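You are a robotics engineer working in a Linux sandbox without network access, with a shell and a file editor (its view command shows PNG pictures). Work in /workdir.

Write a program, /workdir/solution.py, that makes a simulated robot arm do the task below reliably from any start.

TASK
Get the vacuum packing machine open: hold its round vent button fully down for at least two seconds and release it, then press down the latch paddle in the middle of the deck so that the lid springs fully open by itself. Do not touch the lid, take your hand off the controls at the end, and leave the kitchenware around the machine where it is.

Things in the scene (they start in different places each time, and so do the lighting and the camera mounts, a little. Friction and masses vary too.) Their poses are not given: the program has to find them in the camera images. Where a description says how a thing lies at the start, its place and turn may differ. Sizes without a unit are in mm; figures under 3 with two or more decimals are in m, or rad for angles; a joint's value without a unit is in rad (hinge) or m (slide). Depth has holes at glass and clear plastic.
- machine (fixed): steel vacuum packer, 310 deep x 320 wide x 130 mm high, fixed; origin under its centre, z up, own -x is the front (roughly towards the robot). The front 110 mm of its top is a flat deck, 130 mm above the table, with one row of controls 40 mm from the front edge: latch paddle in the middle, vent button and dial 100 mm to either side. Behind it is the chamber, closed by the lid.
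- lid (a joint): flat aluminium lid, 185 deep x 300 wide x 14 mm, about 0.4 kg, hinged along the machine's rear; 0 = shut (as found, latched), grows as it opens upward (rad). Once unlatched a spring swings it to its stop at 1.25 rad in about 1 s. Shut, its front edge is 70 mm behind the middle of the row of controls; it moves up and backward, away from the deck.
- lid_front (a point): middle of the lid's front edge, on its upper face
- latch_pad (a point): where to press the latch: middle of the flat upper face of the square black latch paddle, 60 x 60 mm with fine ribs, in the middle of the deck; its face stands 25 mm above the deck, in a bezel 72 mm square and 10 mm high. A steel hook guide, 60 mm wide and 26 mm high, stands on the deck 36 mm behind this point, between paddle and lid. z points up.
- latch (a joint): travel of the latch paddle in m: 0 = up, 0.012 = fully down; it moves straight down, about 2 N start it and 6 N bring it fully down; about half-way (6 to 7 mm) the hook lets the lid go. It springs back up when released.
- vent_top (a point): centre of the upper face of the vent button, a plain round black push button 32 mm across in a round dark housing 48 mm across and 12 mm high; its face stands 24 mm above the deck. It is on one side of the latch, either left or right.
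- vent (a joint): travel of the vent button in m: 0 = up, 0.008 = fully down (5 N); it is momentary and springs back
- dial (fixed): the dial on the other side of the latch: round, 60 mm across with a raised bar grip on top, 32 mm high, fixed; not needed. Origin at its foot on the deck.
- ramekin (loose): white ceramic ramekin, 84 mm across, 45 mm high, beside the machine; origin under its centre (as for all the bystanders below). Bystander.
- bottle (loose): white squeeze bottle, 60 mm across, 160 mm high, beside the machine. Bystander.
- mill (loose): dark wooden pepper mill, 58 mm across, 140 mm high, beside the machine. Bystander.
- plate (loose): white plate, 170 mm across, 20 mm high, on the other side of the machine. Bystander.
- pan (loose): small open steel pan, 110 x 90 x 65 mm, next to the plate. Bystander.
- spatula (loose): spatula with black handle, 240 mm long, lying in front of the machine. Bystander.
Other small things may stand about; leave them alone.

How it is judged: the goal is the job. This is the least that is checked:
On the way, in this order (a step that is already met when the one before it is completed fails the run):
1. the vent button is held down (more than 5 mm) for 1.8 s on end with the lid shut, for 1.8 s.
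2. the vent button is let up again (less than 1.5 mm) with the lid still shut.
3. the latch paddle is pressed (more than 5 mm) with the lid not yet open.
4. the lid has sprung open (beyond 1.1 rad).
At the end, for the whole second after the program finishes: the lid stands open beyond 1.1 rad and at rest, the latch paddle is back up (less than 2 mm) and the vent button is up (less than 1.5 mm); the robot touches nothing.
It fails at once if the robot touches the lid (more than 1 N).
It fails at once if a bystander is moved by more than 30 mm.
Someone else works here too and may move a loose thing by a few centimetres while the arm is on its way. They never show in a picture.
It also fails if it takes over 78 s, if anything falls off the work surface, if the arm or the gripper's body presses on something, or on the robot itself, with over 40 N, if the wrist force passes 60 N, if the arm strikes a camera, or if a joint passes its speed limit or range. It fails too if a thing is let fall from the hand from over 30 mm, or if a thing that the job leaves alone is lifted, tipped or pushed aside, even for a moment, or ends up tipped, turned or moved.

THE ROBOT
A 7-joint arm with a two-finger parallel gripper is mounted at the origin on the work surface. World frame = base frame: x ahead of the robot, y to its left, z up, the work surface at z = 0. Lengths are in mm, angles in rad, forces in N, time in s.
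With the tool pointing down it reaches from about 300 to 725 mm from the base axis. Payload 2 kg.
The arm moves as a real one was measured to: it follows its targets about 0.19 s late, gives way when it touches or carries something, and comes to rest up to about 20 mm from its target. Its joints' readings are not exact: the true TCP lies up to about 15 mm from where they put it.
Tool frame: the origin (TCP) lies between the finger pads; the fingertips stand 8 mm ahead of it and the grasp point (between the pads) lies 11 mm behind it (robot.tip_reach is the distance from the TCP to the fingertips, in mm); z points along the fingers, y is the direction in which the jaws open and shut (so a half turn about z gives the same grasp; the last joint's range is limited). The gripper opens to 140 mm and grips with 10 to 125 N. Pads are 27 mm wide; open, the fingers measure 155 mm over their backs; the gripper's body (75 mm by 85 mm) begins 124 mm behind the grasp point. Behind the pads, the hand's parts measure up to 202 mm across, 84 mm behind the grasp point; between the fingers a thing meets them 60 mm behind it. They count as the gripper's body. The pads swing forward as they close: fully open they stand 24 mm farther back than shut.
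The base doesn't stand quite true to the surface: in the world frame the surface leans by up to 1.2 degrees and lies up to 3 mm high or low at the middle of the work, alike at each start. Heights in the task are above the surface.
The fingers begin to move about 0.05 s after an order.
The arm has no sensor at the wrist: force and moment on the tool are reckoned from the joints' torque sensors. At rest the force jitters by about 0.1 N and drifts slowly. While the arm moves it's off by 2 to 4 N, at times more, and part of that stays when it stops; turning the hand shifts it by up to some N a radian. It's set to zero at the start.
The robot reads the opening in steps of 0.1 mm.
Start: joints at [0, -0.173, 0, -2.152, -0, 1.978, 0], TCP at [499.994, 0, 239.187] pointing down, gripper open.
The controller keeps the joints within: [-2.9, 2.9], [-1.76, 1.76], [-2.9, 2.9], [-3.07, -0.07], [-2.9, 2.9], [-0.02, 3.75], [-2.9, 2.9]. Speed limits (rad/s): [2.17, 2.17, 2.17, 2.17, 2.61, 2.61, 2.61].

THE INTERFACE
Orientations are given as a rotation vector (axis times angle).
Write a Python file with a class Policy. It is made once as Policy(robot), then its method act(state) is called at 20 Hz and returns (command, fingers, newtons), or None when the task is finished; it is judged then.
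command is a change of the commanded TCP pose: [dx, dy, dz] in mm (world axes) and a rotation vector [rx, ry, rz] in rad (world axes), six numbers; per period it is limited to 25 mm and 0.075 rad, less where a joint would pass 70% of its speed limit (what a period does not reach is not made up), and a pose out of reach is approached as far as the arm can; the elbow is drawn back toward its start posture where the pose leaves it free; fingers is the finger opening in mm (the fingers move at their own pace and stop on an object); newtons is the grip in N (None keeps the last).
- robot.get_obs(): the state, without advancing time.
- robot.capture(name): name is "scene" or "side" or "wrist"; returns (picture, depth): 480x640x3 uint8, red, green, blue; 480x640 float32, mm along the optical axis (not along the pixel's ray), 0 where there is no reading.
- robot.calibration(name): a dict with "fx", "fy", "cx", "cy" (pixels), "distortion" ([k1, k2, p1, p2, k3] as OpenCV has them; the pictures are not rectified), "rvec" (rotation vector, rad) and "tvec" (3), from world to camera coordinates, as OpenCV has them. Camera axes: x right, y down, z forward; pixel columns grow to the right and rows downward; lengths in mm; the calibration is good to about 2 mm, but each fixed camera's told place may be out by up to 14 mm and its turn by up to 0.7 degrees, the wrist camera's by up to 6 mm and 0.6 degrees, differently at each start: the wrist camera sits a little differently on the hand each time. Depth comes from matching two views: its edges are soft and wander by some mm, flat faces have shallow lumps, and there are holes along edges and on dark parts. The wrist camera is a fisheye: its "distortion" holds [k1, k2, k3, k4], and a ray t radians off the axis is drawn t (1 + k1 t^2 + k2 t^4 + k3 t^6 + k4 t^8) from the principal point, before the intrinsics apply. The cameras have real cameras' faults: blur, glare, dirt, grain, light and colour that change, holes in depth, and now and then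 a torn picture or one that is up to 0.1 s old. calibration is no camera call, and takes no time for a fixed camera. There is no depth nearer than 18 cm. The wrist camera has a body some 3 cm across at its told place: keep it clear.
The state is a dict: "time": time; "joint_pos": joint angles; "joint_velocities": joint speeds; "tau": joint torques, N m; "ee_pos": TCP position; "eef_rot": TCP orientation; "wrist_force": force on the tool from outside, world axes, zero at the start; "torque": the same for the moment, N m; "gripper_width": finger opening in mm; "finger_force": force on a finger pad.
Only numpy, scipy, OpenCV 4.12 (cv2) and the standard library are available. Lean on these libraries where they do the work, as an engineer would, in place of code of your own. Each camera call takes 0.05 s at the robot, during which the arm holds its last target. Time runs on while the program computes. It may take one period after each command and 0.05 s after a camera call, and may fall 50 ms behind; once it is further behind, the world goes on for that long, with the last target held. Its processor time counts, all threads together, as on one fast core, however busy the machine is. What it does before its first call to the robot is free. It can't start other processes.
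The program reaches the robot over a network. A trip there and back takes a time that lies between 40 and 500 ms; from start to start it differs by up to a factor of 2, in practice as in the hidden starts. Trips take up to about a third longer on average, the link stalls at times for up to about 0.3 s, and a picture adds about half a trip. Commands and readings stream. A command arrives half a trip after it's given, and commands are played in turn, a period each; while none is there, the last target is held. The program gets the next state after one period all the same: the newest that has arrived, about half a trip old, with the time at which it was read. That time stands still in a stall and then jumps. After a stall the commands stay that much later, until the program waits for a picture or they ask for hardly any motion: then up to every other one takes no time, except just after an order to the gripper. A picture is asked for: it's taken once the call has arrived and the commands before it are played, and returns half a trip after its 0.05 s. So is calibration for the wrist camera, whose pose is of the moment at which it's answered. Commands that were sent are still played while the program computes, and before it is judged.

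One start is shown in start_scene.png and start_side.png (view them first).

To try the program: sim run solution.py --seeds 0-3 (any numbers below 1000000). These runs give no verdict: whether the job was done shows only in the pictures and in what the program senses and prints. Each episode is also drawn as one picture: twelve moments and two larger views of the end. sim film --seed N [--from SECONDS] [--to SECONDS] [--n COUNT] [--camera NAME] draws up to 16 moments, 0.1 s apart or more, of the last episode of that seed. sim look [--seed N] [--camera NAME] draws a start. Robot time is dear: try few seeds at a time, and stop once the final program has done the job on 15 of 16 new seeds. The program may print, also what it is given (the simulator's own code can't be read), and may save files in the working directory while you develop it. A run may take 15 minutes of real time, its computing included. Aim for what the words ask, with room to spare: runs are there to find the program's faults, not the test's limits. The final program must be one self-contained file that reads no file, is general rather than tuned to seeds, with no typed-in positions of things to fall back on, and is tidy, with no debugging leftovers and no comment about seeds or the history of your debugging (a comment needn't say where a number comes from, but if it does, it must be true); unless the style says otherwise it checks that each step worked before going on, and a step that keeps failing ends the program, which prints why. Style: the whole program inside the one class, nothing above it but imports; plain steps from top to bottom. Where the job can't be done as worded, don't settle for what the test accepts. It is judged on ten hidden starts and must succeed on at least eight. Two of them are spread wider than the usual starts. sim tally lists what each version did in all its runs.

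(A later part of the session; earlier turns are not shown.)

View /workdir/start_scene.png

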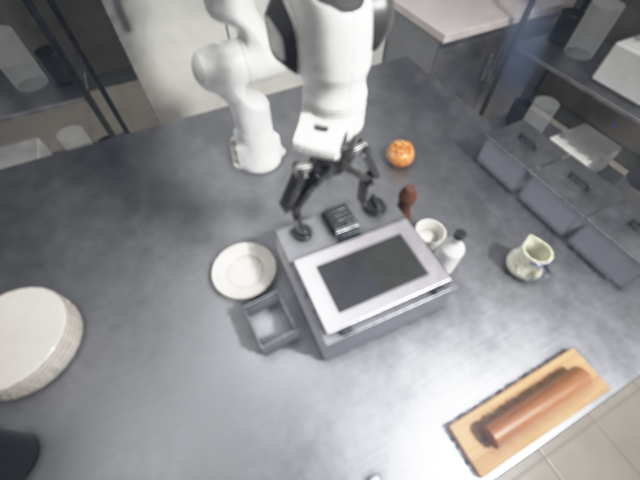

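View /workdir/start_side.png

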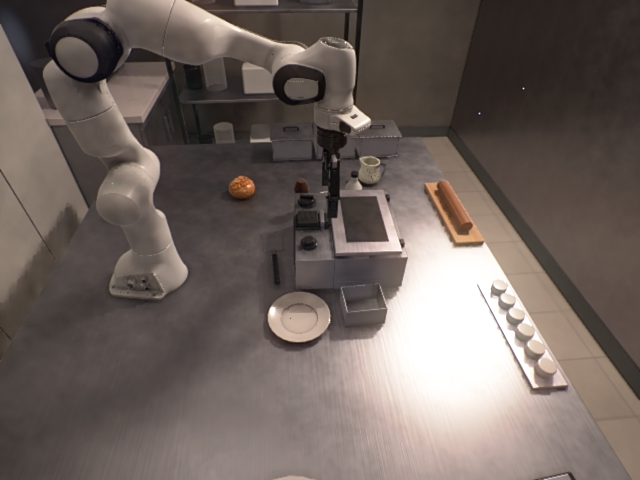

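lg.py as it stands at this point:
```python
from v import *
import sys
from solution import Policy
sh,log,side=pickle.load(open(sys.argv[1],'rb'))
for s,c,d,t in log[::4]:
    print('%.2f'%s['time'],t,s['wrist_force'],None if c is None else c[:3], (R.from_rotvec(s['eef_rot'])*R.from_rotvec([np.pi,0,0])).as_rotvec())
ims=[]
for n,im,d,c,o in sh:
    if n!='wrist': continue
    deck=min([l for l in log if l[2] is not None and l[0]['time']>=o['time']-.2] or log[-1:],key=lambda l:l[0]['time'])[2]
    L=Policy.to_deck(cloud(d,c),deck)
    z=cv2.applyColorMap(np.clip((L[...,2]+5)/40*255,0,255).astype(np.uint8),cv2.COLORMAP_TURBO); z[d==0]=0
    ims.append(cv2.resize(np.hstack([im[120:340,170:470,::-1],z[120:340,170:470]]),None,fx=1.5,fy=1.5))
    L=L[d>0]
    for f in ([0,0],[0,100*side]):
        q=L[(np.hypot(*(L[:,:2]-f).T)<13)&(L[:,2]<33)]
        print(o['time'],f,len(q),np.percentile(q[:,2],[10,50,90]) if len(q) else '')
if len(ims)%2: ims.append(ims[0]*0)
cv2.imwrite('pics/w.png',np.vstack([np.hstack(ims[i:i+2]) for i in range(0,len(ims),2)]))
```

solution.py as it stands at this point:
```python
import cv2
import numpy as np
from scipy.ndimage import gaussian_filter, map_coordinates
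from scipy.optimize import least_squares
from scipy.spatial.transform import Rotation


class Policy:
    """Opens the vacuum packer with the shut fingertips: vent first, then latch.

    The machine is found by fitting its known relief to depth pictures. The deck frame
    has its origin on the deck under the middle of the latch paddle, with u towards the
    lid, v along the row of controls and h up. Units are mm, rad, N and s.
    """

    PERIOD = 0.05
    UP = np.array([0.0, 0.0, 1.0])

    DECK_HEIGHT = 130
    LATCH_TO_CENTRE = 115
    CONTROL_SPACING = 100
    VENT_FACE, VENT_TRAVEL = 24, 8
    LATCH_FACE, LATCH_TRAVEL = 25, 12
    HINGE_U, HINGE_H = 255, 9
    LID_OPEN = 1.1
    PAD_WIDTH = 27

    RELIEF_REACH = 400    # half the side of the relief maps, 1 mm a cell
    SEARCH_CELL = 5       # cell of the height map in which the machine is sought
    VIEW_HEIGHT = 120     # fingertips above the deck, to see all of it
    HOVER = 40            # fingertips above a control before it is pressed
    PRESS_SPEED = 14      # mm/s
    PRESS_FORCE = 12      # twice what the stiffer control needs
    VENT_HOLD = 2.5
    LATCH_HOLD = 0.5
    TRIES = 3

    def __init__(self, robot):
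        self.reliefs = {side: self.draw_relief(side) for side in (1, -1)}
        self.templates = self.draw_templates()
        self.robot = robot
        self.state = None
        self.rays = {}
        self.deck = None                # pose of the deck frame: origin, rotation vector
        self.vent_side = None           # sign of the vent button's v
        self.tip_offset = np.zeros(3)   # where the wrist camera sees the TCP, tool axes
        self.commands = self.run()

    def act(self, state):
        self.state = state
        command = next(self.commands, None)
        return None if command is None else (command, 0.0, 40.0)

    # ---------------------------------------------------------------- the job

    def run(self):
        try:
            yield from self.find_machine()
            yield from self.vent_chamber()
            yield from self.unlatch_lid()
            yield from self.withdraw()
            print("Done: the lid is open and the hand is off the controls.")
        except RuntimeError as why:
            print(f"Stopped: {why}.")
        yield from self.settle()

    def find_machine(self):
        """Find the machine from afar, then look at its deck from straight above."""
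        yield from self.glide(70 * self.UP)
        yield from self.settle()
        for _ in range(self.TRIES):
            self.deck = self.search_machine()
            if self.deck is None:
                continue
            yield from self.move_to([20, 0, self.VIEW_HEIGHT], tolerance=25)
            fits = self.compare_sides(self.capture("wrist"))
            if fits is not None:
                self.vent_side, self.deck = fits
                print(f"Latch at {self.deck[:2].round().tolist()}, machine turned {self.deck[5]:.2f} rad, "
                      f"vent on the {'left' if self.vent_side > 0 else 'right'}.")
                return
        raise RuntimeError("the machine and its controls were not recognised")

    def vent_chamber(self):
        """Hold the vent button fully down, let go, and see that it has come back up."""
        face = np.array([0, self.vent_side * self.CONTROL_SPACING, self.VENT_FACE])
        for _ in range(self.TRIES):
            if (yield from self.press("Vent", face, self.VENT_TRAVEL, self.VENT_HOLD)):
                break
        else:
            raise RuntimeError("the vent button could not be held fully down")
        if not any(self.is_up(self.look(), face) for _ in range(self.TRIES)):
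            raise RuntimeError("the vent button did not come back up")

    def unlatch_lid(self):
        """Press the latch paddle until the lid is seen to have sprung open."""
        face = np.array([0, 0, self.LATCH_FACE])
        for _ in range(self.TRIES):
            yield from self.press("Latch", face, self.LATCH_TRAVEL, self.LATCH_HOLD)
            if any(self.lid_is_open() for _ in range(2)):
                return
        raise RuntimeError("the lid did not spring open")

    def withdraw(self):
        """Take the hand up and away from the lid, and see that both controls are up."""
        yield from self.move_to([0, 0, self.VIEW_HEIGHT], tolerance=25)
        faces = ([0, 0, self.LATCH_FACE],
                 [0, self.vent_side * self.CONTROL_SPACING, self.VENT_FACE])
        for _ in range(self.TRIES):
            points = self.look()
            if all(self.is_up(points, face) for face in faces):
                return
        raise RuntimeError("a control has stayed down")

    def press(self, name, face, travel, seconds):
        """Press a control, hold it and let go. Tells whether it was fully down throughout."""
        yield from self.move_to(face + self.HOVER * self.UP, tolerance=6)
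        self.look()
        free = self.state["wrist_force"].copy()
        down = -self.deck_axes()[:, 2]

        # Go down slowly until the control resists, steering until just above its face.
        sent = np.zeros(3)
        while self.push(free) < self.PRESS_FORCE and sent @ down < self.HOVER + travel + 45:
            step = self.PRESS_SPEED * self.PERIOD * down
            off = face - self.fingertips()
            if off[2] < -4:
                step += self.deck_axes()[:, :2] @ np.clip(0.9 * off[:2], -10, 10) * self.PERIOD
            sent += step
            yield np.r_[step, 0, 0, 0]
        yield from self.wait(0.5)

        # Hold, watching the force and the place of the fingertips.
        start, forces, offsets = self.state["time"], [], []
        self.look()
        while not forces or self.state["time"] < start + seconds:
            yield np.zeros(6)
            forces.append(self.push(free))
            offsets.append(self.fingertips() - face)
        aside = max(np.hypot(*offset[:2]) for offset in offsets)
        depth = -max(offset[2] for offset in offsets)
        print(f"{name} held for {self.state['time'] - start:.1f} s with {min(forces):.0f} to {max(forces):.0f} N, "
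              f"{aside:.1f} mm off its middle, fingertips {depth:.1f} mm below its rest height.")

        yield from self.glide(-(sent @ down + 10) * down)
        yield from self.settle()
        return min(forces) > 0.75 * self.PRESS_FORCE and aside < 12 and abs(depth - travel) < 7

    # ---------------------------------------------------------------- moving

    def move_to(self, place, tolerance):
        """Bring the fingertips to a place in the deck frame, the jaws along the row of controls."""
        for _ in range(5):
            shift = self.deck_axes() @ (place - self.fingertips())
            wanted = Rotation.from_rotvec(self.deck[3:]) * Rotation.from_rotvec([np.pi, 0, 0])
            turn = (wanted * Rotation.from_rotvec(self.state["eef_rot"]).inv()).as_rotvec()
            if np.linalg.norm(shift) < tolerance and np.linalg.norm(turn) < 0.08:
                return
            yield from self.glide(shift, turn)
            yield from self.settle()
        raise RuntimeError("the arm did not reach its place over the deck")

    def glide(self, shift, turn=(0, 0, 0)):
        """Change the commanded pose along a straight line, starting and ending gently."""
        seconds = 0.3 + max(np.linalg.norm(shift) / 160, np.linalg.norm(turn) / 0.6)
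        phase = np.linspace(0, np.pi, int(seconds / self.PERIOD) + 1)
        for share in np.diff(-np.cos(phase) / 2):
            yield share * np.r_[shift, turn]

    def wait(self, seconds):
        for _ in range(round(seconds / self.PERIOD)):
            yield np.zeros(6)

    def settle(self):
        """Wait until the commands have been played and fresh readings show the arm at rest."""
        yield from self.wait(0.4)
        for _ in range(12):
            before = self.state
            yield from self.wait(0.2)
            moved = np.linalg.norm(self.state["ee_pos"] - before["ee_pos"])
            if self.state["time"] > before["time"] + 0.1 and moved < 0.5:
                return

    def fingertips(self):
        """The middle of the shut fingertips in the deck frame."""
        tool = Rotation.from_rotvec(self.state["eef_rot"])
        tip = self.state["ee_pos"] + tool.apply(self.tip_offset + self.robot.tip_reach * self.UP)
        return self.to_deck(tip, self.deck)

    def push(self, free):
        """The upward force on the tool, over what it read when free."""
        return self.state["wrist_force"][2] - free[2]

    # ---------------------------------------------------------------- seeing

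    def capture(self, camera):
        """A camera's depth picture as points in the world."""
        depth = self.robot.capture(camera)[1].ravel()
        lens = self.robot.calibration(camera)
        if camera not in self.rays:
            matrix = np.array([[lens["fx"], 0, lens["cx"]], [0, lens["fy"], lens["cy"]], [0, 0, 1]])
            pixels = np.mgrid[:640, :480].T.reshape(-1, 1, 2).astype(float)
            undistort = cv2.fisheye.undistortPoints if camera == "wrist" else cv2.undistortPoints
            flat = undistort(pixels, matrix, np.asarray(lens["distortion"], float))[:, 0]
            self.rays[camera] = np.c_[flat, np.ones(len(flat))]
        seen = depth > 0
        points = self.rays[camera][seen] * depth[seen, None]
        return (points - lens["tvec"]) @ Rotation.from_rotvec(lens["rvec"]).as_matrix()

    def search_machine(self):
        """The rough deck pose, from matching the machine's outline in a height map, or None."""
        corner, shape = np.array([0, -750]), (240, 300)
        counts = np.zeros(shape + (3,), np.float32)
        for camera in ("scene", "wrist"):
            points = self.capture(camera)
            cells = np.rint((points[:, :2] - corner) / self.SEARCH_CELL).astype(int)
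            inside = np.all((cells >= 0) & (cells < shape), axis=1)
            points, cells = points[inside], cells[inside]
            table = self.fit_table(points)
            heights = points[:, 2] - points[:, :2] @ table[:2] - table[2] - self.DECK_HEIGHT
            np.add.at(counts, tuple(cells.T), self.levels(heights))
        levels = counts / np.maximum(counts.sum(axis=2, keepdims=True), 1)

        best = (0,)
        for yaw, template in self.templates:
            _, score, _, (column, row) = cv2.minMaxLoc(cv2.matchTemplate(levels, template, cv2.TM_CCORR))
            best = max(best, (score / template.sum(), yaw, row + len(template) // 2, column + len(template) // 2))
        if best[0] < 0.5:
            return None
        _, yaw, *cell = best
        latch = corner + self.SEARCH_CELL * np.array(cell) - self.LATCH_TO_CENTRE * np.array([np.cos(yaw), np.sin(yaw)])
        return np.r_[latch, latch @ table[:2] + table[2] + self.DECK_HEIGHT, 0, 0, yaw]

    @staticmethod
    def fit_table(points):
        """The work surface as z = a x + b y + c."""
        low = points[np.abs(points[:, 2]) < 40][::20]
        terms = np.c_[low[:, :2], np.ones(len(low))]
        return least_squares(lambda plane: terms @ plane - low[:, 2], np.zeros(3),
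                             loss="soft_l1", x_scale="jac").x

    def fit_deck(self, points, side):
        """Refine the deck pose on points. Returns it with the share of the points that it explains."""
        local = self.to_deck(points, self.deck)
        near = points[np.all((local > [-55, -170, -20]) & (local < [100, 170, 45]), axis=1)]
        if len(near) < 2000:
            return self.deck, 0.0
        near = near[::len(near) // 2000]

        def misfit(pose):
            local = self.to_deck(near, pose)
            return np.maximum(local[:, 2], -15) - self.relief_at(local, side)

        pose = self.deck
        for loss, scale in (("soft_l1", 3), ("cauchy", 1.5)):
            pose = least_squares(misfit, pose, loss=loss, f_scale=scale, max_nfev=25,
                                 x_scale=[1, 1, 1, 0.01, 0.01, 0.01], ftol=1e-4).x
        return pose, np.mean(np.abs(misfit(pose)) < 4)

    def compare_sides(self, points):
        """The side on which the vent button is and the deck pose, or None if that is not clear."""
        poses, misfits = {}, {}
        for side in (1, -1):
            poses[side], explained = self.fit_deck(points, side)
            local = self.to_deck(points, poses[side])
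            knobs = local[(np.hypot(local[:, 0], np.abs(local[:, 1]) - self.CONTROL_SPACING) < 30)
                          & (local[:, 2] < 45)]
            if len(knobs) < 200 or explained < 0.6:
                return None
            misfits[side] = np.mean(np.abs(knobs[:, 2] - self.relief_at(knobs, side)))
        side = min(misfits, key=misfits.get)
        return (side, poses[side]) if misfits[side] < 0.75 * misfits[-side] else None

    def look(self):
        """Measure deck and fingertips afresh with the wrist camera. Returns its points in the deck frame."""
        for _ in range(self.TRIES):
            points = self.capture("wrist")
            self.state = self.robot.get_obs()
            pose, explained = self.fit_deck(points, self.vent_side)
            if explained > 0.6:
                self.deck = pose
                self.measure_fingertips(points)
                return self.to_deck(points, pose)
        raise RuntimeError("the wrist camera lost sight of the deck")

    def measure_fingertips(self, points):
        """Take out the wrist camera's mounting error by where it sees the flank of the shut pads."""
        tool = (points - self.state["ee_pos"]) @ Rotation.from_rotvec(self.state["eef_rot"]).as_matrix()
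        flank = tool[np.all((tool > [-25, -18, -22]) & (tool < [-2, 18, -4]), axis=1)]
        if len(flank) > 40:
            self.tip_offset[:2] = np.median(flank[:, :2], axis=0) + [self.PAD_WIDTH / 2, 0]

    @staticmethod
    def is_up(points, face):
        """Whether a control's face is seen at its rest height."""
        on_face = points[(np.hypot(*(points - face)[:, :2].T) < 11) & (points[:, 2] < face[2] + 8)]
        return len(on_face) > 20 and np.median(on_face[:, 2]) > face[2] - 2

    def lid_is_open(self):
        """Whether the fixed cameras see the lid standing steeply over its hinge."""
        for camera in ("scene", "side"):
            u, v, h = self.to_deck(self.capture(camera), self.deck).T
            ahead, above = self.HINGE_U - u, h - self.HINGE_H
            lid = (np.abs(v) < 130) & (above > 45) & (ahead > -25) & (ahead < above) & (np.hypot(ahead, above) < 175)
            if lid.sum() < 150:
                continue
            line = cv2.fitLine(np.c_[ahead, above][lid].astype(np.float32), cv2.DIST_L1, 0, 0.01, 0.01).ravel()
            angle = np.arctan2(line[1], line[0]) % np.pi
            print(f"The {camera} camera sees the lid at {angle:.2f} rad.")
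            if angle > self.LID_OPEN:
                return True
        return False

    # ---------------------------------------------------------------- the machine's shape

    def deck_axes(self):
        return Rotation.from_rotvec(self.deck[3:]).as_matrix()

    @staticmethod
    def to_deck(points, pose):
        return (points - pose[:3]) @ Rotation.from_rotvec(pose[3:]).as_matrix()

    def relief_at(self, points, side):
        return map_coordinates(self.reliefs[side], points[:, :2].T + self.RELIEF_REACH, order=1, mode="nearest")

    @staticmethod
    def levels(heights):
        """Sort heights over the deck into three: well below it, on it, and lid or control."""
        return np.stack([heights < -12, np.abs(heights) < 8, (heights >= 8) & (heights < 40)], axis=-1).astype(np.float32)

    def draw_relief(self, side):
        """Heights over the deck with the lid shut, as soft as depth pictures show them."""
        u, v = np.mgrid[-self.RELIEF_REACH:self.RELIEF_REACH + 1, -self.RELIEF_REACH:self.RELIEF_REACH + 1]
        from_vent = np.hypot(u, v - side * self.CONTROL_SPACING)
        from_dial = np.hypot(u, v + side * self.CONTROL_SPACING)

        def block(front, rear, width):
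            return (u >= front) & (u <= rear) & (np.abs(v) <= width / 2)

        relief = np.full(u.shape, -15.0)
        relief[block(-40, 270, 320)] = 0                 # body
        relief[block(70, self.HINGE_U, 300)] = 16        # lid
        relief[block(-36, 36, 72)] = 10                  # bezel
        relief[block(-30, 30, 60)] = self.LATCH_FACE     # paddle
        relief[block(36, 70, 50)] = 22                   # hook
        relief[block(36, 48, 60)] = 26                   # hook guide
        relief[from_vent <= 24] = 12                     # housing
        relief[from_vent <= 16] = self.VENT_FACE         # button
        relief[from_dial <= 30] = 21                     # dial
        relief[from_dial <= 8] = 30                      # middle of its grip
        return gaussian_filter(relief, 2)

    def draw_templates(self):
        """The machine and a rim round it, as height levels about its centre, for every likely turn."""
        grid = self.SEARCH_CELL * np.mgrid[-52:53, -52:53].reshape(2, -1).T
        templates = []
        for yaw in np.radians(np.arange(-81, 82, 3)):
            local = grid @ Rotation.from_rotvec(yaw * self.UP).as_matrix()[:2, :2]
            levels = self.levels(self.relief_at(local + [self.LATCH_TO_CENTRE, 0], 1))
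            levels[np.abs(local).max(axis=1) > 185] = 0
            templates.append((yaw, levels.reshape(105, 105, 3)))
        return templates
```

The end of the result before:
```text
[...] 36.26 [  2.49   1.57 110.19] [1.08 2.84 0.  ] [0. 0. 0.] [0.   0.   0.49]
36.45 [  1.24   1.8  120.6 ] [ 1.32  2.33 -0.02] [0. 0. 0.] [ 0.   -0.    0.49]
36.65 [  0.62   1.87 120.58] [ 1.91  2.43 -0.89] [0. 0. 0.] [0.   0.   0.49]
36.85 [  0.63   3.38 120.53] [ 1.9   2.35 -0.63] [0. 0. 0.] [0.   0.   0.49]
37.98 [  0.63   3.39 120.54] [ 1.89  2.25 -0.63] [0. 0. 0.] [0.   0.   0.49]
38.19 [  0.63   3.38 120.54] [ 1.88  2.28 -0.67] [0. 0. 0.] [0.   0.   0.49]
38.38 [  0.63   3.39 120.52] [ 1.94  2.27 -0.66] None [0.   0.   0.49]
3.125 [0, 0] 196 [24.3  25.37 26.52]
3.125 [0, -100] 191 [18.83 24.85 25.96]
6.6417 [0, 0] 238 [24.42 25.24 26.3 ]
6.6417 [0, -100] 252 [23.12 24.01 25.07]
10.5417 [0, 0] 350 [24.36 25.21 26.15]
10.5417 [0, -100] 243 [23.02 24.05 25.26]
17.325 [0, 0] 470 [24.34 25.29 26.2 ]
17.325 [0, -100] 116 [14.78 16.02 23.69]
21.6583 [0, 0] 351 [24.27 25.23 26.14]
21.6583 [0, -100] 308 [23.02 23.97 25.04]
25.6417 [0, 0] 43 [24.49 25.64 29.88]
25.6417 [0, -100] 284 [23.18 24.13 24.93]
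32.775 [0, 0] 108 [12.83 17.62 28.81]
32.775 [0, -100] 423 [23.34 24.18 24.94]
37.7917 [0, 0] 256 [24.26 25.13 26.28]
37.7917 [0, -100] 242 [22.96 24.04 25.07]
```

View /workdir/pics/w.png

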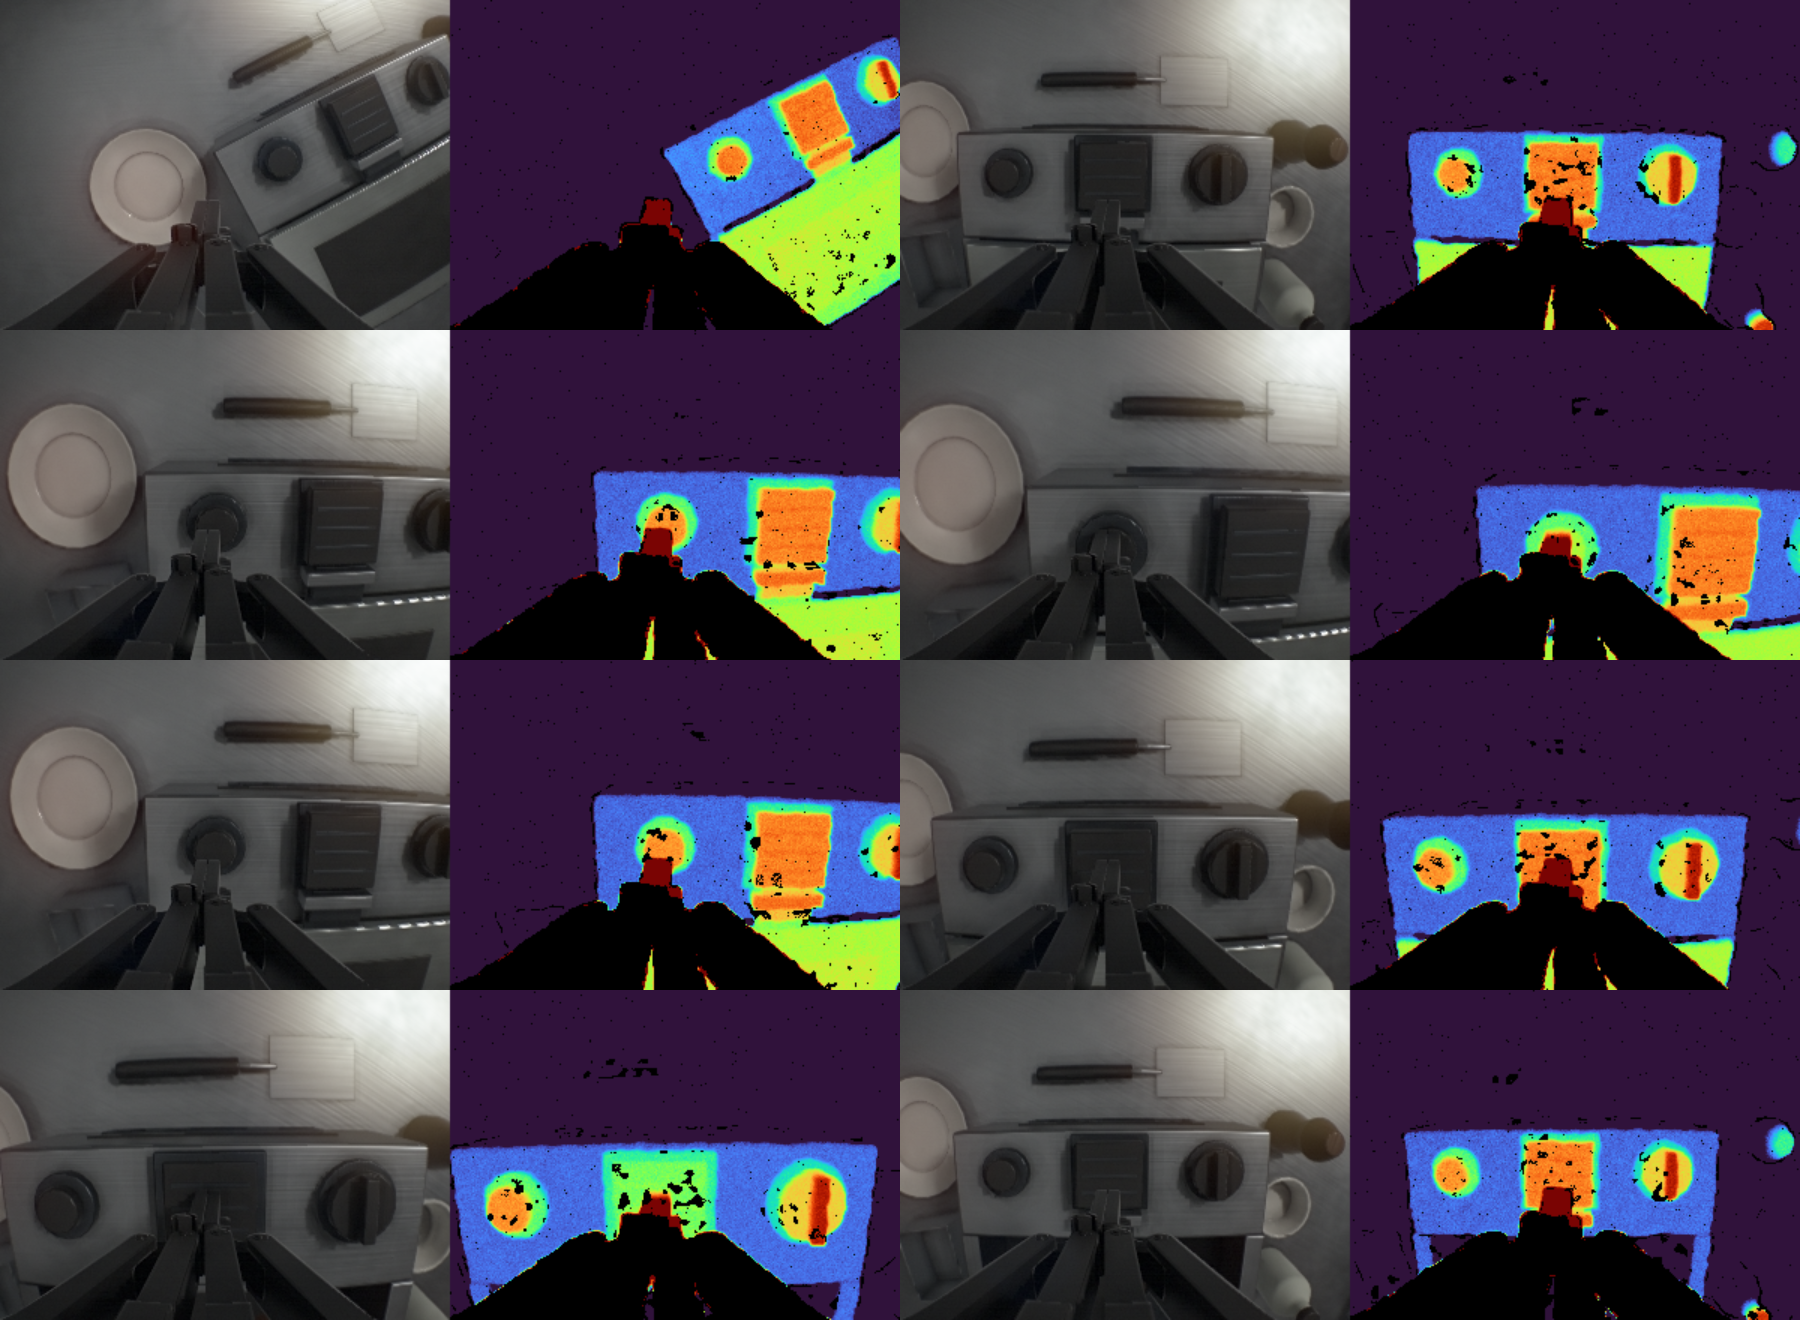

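```bash
cd /workdir; python3 - <<'E'
s=open('solution.py').read()
def rep(a,b):
    global s
    assert s.count(a)==1,a
    s=s.replace(a,b)
rep('''    LATCH_HOLD = 0.5
    TRIES = 3
''','''    LATCH_HOLD = 1.0
    TRIES = 3
    LAST_PRESS = 56       # a press begun later than this would not finish in time
''')
rep('''            print(f"Stopped: {why}.")
        yield from self.settle()
''','''            print(f"Stopped: {why}.")
            yield from self.glide(40 * self.UP)
            yield from self.settle()
''')
rep('''self.VIEW_HEIGHT], tolerance=25)
            fits''','''self.VIEW_HEIGHT], tolerance=20)
            fits''')
rep('''        if not any(self.is_up(self.look(), face) for _ in range(self.TRIES)):
            raise RuntimeError("the vent button did not come back up")
''','''        self.check_released({"vent button": face})
''')
rep('''        """Take the hand up and away from the lid, and see that both controls are up."""
        yield from self.move_to([0, 0, self.VIEW_HEIGHT], tolerance=25)
        faces = ([0, 0, self.LATCH_FACE],
                 [0, self.vent_side * self.CONTROL_SPACING, self.VENT_FACE])
        for _ in range(self.TRIES):
            points = self.look()
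            if all(self.is_up(points, face) for face in faces):
                return
        raise RuntimeError("a control has stayed down")
''','''        """Take the hand well off the controls, and see that both are up."""
        yield from self.move_to([0, 0, self.VIEW_HEIGHT], tolerance=20)
        self.check_released({"vent button": self.vent_face(), "latch paddle": self.latch_face()})
''')
rep('''        face = np.array([0, self.vent_side * self.CONTROL_SPACING, self.VENT_FACE])
''','')
rep('''self.press("Vent", face,''','''self.press("vent button", self.vent_face(),''')
rep('''{"vent button": face}''','''{"vent button": self.vent_face()}''')
rep('''        face = np.array([0, 0, self.LATCH_FACE])
''','')
rep('''self.press("Latch", face,''','''self.press("latch paddle", self.latch_face(),''')
a=s.index('        yield from self.move_to(face + self.HOVER'); b=s.index('    def glide(')
s=s[:a]+'''        if self.state["time"] > self.LAST_PRESS:
            raise RuntimeError(f"no time is left to press the {name}")
        yield from self.move_to(face + self.HOVER * self.UP, tolerance=6)
        self.look()
        free = self.state["wrist_force"][2]
        up = self.deck_axes()[:, 2]

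        # Go down slowly until the control resists, steering until just above its face.
        sent, limit = 0.0, (self.fingertips() - face)[2] + travel + self.GIVE
        while self.state["wrist_force"][2] - free < self.PRESS_FORCE and sent < limit:
            velocity = -self.PRESS_SPEED * up
            offset = self.fingertips() - face
            if offset[2] > 4:
                velocity -= self.deck_axes()[:, :2] @ np.clip(self.STEERING * offset[:2], -10, 10)
            sent += self.PRESS_SPEED * self.PERIOD
            yield np.r_[velocity * self.PERIOD, 0, 0, 0]

        # Hold, watching the force and the place of the fingertips.
        start, forces, offsets = self.state["time"], [], []
        while self.state["time"] < start + seconds:
            yield np.zeros(6)
            forces.append(self.state["wrist_force"][2] - free)
            offsets.append(self.fingertips() - face)
        aside = max(np.hypot(*offset[:2]) for offset in offsets)
        depth = -max(offset[2] for offset in offsets)
        print(f"Held the {name} for {self.state['time'] - start:.1f} s with {min(forces):.0f} to {max(forces):.0f} N, "
              f"{aside:.1f} mm off its middle and about {depth:.0f} mm down.")

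        # Let go.
        yield from self.glide((sent + 10) * up)
        yield from self.settle()
        return min(forces) > 0.75 * self.PRESS_FORCE and aside < 12 and abs(depth - travel) < 10

    def check_released(self, faces):
        """See that the controls stand at their rest height. Black faces may give no depth at all."""
        for _ in range(self.TRIES):
            points = self.look()
            drops = {name: self.face_drop(points, face) for name, face in faces.items()}
            if all(drop is not None and drop < 2 for drop in drops.values()):
                return
        for name, drop in drops.items():
            if drop is None:
                print(f"The hand is off the {name}, but its height could not be seen.")
            elif drop >= 2:
                raise RuntimeError(f"the {name} has stayed {drop:.0f} mm down")

    # ---------------------------------------------------------------- moving

    def move_to(self, place, tolerance):
        """Bring the fingertips to a place in the deck frame, the jaws along the row of controls."""
        wanted = Rotation.from_rotvec(self.deck[3:]) * Rotation.from_rotvec([np.pi, 0, 0])
        for _ in range(4):
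            shift = self.deck_axes() @ (place - self.fingertips())
            turn = (wanted * Rotation.from_rotvec(self.state["eef_rot"]).inv()).as_rotvec()
            if np.linalg.norm(shift) < tolerance and np.linalg.norm(turn) < 0.08:
                return
            yield from self.glide(shift, turn)
            yield from self.settle()
        if np.linalg.norm(place - self.fingertips()) > 20:
            raise RuntimeError("the arm did not reach its place over the deck")

'''+s[b:]
rep('''    VENT_HOLD = 2.5
''','''    GIVE = 45             # how far the target may be sent beyond a control's end of travel
    STEERING = 0.8        # 1/s, slow enough for the lag of arm and network
    VENT_HOLD = 2.5
''')
rep('''    def push(self, free):
        """The upward force on the tool, over what it read when free."""
        return self.state["wrist_force"][2] - free[2]

''','')
rep('''    def is_up(points, face):
        """Whether a control's face is seen at its rest height."""
        on_face = points[(np.hypot(*(points - face)[:, :2].T) < 11) & (points[:, 2] < face[2] + 8)]
        return len(on_face) > 20 and np.median(on_face[:, 2]) > face[2] - 2
''','''    def face_drop(points, face):
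        """How far below its rest height a control's face is seen, or None if it is not seen."""
        offsets = points - face
        on_face = offsets[(np.hypot(offsets[:, 0], offsets[:, 1]) < 11) & (offsets[:, 2] < 8)]
        return -np.median(on_face[:, 2]) if len(on_face) > 20 else None
''')
rep('''    def deck_axes(self):''','''    def vent_face(self):
        return np.array([0, self.vent_side * self.CONTROL_SPACING, self.VENT_FACE])

    def latch_face(self):
        return np.array([0, 0, self.LATCH_FACE])

    def deck_axes(self):''')
open('solution.py','w').write(s)
E
cat > stress.py <<'E'
import pickle,glob,time,numpy as np,cv2
from scipy.ndimage import gaussian_filter
from solution import Policy
np.set_printoptions(precision=2,suppress=True,linewidth=150)
class Rb:
    tip_reach=8
    def capture(s,n): s.s=s.by[n]; return s.s[1],s.s[2]
    def calibration(s,n): return s.s[3]
    def get_obs(s): return s.s[4]
r=Rb(); p=Policy(r); rng=np.random.default_rng(0)
for f in sorted(glob.glob('data/b_*')):
    sh,log,side=pickle.load(open(f,'rb'))
    W=[s for s in sh if s[0]=='wrist']
    p.deck=log[-1][2].copy()
    ex=[]
    for w in W:
        r.by={'wrist':w}; ex.append(p.fit_deck(p.capture('wrist'),side)[1])
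    print(np.array(ex))
    r.by={'wrist':W[1]}; P=p.capture('wrist'); true=p.fit_deck(P,side)[0]
    L=p.to_deck(P,true); dark=(L[:,2]>4)&(L[:,0]<38)
    for frac in (0,.7,.95,1):
        n=gaussian_filter(rng.normal(size=(480,640)),2).ravel()[W[1][2].ravel()>0]
        Q=P[~(dark&(n<=np.quantile(n,frac)))]
        for mag in (10,20,30):
            res=[]
            for k in range(12):
                a=rng.uniform(0,7); p.deck=true+[mag*np.cos(a),mag*np.sin(a),rng.uniform(-10,10),0,0,rng.uniform(-.06,.06)]; p.deck[3:5]=0
                o=p.compare_sides(Q)
                res.append('none' if o is None else 'SIDE' if o[0]!=side else '%.1f'%np.linalg.norm(o[1][:3]-true[:3]))
            print(frac,mag,*res)
E
OMP_NUM_THREADS=1 python3 stress.py
```

```text
[0.88 0.9  0.88 0.84 0.87 0.89 0.74 0.89]
0 10 0.1 0.2 0.2 0.2 0.1 0.2 0.2 0.2 0.1 0.1 0.2 0.1
0 20 0.2 0.1 0.4 0.1 0.1 0.1 0.1 0.1 0.2 0.1 0.2 0.1
0 30 0.2 0.2 0.2 0.2 0.0 0.1 0.1 0.1 0.1 0.1 0.2 0.3
0.7 10 0.2 0.1 0.1 0.2 0.2 0.3 0.2 0.2 0.3 0.3 0.0 0.2
0.7 20 0.1 0.1 0.1 0.1 0.2 0.1 0.5 0.2 0.1 0.1 0.1 0.1
0.7 30 0.3 0.5 0.6 0.4 0.1 0.2 0.1 0.1 0.1 0.4 0.6 0.4
0.95 10 0.2 0.1 0.1 0.2 0.2 0.2 0.1 0.3 0.1 0.1 0.2 0.1
0.95 20 0.1 0.1 0.2 0.3 0.4 0.3 0.4 0.3 0.3 0.6 0.1 0.2
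0.95 30 0.3 0.1 0.1 0.5 0.5 0.0 0.3 0.5 0.3 0.2 0.3 0.3
1 10 0.3 0.2 0.2 0.2 0.0 0.3 0.4 0.1 0.3 0.3 0.5 0.1
1 20 0.2 0.3 0.1 0.1 0.1 0.3 0.2 0.1 0.1 0.1 0.4 0.2
1 30 0.3 0.3 0.1 0.6 0.3 0.3 0.4 0.6 0.7 0.2 0.4 0.6
[0.9  0.91 0.88 0.85 0.89 0.89 0.76 0.89]
0 10 0.1 0.2 0.1 0.3 0.2 0.0 0.2 0.1 0.2 0.1 0.1 0.1
0 20 0.3 0.1 0.0 0.2 0.3 0.1 0.2 0.4 0.2 0.1 0.1 0.1
0 30 0.0 0.1 0.3 0.6 0.1 0.2 0.1 0.3 0.0 0.6 0.2 0.1
0.7 10 0.2 0.2 0.2 0.1 0.1 0.0 0.1 0.1 0.1 0.2 0.3 0.2
0.7 20 0.1 0.3 0.4 0.2 0.3 0.2 0.1 0.1 0.2 0.3 0.1 0.2
0.7 30 0.6 0.1 0.6 0.1 0.2 0.3 0.4 0.3 0.1 0.3 0.2 0.2
0.95 10 0.1 0.3 0.1 0.1 0.1 0.5 0.4 0.1 0.3 0.1 0.2 0.1
0.95 20 0.4 0.3 0.1 0.3 0.1 0.3 0.3 0.2 0.2 0.2 0.3 0.2
0.95 30 0.3 0.3 0.3 0.4 0.1 0.1 0.3 0.5 0.1 0.5 0.3 0.4
1 10 0.4 0.1 0.2 0.1 0.1 0.1 0.4 0.4 0.2 0.4 0.1 0.3
1 20 0.1 0.3 0.1 0.1 0.1 0.2 0.2 0.1 0.4 0.4 0.1 0.3
1 30 0.3 0.4 0.4 0.2 0.5 0.1 0.1 0.4 0.5 0.1 0.5 0.4
```

```bash
cd /workdir; sim run solution.py --seeds 100-105
```

```text
seed 100: ran (35.98 s, 0.47 s of it while the program computed)
  peaks (forces smoothed over 0.04 s; joint_speed as a share of its limit): {'wrist_N': 17.12, 'joint_speed': 0.16}
  printed:
    Latch at [431.0, 146.0], machine turned -0.02 rad, vent on the left.
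    Held the vent button for 2.5 s with 13 to 18 N, 0.5 mm off its middle and about 9 mm down.
    Held the latch paddle for 1.0 s with 12 to 15 N, 0.4 mm off its middle and about 13 mm down.
    The scene camera sees the lid at 1.25 rad.
    Done: the lid is open and the hand is off the controls.
seed 101: ran (38.2 s, 0.52 s of it while the program computed)
  peaks (forces smoothed over 0.04 s; joint_speed as a share of its limit): {'wrist_N': 19.16, 'joint_speed': 0.16}
  printed:
    Latch at [493.0, -134.0], machine turned -0.44 rad, vent on the right.
    Held the vent button for 2.5 s with 13 to 17 N, 2.9 mm off its middle and about 10 mm down.
    Held the latch paddle for 1.0 s with 13 to 18 N, 2.7 mm off its middle and about 14 mm down.
    The scene camera sees the lid at 1.24 rad.
    Done: the lid is open and the hand is off the controls.
seed 102: ran (37.63 s, 0.39 s of it while the program computed)
  peaks (forces smoothed over 0.04 s; joint_speed as a share of its limit): {'wrist_N': 17.26, 'joint_speed': 0.18}
  printed:
    Latch at [452.0, 108.0], machine turned -0.12 rad, vent on the right.
    Held the vent button for 2.6 s with 13 to 17 N, 0.4 mm off its middle and about 3 mm down.
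    Held the latch paddle for 1.1 s with 13 to 17 N, 2.6 mm off its middle and about 7 mm down.
    The scene camera sees the lid at 1.25 rad.
    Done: the lid is open and the hand is off the controls.
seed 103: ran (35.69 s, 0.48 s of it while the program computed)
  peaks (forces smoothed over 0.04 s; joint_speed as a share of its limit): {'wrist_N': 16.96, 'joint_speed': 0.16}
  printed:
    Latch at [424.0, -92.0], machine turned -0.16 rad, vent on the left.
    Held the vent button for 2.5 s with 13 to 17 N, 1.2 mm off its middle and about 8 mm down.
    Held the latch paddle for 1.0 s with 13 to 17 N, 0.6 mm off its middle and about 11 mm down.
    The scene camera sees the lid at 1.24 rad.
    Done: the lid is open and the hand is off the controls.
seed 104: ran (37.16 s, 0.56 s of it while the program computed)
  peaks (forces smoothed over 0.04 s; joint_speed as a share of its limit): {'wrist_N': 18.18, 'joint_speed': 0.31}
  printed:
    Latch at [479.0, 61.0], machine turned -0.46 rad, vent on the left.
    Held the vent button for 2.5 s with 13 to 17 N, 0.2 mm off its middle and about 9 mm down.
    Held the latch paddle for 1.0 s with 13 to 17 N, 0.2 mm off its middle and about 13 mm down.
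    The scene camera sees the lid at 1.23 rad.
    Done: the lid is open and the hand is off the controls.
seed 105: ran (38.85 s, 0.49 s of it while the program computed)
  peaks (forces smoothed over 0.04 s; joint_speed as a share of its limit): {'wrist_N': 20.4, 'joint_speed': 0.18}
  printed:
    Latch at [423.0, 81.0], machine turned 0.08 rad, vent on the right.
    Held the vent button for 2.5 s with 13 to 20 N, 0.6 mm off its middle and about 10 mm down.
    Held the latch paddle for 1.1 s with 13 to 18 N, 3.9 mm off its middle and about 13 mm down.
    The scene camera sees the lid at 1.25 rad.
    Done: the lid is open and the hand is off the controls.
seed 100 drawn, picture: /workdir/pics/film_12_100.png
seed 101 drawn, picture: /workdir/pics/film_12_101.png
seed 102 drawn, picture: /workdir/pics/film_12_102.png
seed 103 drawn, picture: /workdir/pics/film_12_103.png
seed 104 drawn, picture: /workdir/pics/film_12_104.png
seed 105 drawn, picture: /workdir/pics/film_12_105.png
6 run
```

```bash
cd /workdir; cat > wrap2.txt <<'E'


Base2 = Policy
class Policy(Base2):
    n = 0
    def act(s, st):
        o = super().act(st)
        s.n = s.n + 1 if o is not None and st['wrist_force'][2] > 11 and not o[0].any() else 0
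        if s.n == 12:
            L = s.to_deck(s.capture('wrist'), s.deck)
            for name, f in (('vent', s.vent_face()), ('latch', s.latch_face())):
                q = L - f; r = np.hypot(q[:, 0], q[:, 1]); q = q[(r < 14) & (q[:, 2] < 8)]
                print('  seen', name, len(q), np.percentile(-q[:, 2], [25, 50, 75]).round(1))
        return o
E
cat solution.py wrap.txt wrap2.txt > dev.py; sim run dev.py --seeds 102
```

View /workdir/pics/film_12_104.png

```text
seed 102: ran (37.94 s, 0.66 s of it while the program computed)
  peaks (forces smoothed over 0.04 s; joint_speed as a share of its limit): {'wrist_N': 17.63, 'joint_speed': 0.18}
  printed:
    Latch at [452.0, 109.0], machine turned -0.12 rad, vent on the right.
      seen vent 124 [3.1 7.5 8.4]
      seen latch 540 [-0.6 -0.1  0.4]
    Held the vent button for 2.5 s with 13 to 18 N, 0.4 mm off its middle and about 3 mm down.
      seen vent 502 [-0.2  0.3  0.8]
      seen latch 208 [ 1.1  8.7 11.8]
    Held the latch paddle for 1.5 s with 13 to 17 N, 2.2 mm off its middle and about 7 mm down.
    The scene camera sees the lid at 1.25 rad.
    Done: the lid is open and the hand is off the controls.
    /workdir/data/b_1799222883186.pkl
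seed 102 drawn, picture: /workdir/pics/film_13_102.png
1 run
```

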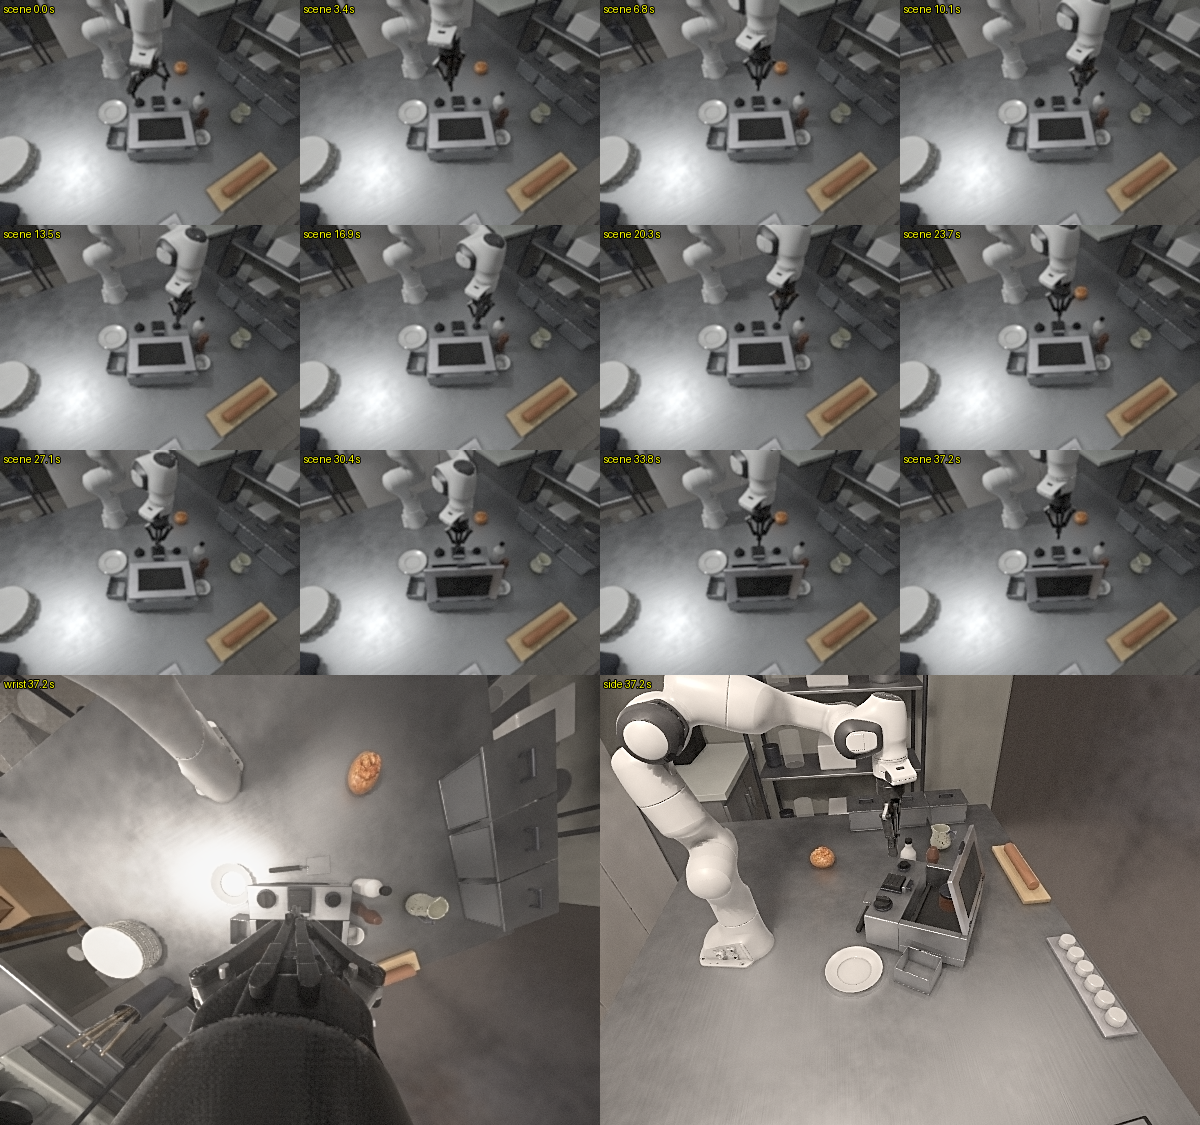

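```bash
cd /workdir; python3 lg.py data/b_1799222883186.pkl | awk '$1>12.5 && $1<18' | head -40
```

```text
12.62 [  -3.08 -101.5    49.59] [-0.17  0.58  0.51] [ 0.13  0.04 -0.7 ] [-0.   -0.01 -0.12]
12.82 [  -2.66 -101.35   46.74] [-0.65  0.43  0.9 ] [ 0.11  0.04 -0.7 ] [-0.   -0.01 -0.12]
13.02 [  -2.14 -101.2    43.97] [-0.63  0.5   0.97] [ 0.09  0.03 -0.7 ] [-0.   -0.01 -0.12]
13.22 [  -1.6  -101.04   41.16] [-0.88  0.67  1.09] [ 0.06  0.03 -0.7 ] [-0.   -0.01 -0.12]
13.42 [  -1.1  -100.91   38.37] [-0.72  0.86  0.92] [ 0.04  0.03 -0.7 ] [-0.   -0.01 -0.12]
13.62 [  -0.69 -100.79   35.57] [-1.13  1.34  1.28] [ 0.03  0.02 -0.7 ] [-0.   -0.01 -0.12]
13.82 [  -0.35 -100.69   32.64] [-1.34  1.15  1.27] [ 0.01  0.02 -0.7 ] [-0.   -0.01 -0.12]
14.02 [  -0.12 -100.6    29.96] [-1.04  1.25  1.35] [ 0.    0.02 -0.7 ] [-0.   -0.01 -0.12]
14.22 [  -0.09 -100.56   28.52] [-1.77  1.25  3.04] [ 0.    0.02 -0.7 ] [-0.   -0.01 -0.12]
14.42 [  -0.1  -100.51   27.27] [-1.66  0.91  3.46] [-0.  -0.  -0.7] [-0.   -0.01 -0.12]
14.62 [  -0.1  -100.46   25.43] [-1.6   1.16  4.28] [-0.  -0.  -0.7] [-0.   -0.01 -0.12]
14.82 [  -0.11 -100.39   23.63] [-1.7   0.94  5.3 ] [-0.  -0.  -0.7] [-0.   -0.01 -0.11]
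15.03 [  -0.11 -100.34   21.95] [-2.    0.71  5.71] [-0.  -0.  -0.7] [-0.   -0.01 -0.11]
15.22 [  -0.1  -100.33   21.25] [-3.24  0.74  9.01] [-0.  -0.  -0.7] [-0.   -0.01 -0.11]
15.43 [  -0.1  -100.33   21.2 ] [-3.69  0.7  10.24] [-0.  -0.  -0.7] [-0.   -0.01 -0.11]
15.62 [  -0.1  -100.33   21.14] [-4.41  0.71 12.52] [0. 0. 0.] [-0.   -0.01 -0.11]
15.82 [  -0.09 -100.33   21.07] [-5.27  0.63 14.84] [0. 0. 0.] [-0.   -0.01 -0.11]
16.02 [  -0.08 -100.31   21.  ] [-6.02  0.7  17.04] [0. 0. 0.] [-0.   -0.01 -0.11]
17.14 [  -0.09 -100.32   21.  ] [-6.03  0.69 17.01] [0. 0. 0.] [-0.   -0.01 -0.11]
17.34 [  -0.08 -100.32   20.99] [-5.98  0.71 16.95] [0. 0. 0.] [-0.   -0.01 -0.11]
17.54 [  -0.09 -100.32   21.  ] [-6.02  0.69 17.03] [0. 0. 0.] [-0.   -0.01 -0.11]
17.73 [  -0.08 -100.33   21.01] [-6.02  0.66 16.94] [0. 0. 0.] [-0.01 -0.01 -0.11]
17.94 [  -0.09 -100.34   21.  ] [-6.06  0.68 16.96] [0. 0. 0.] [-0.01 -0.01 -0.11]
17.05 [0, 0] 468 [24.17 25.07 26.06]
17.05 [0, -100] 68 [15.17 16.2  24.49]
```

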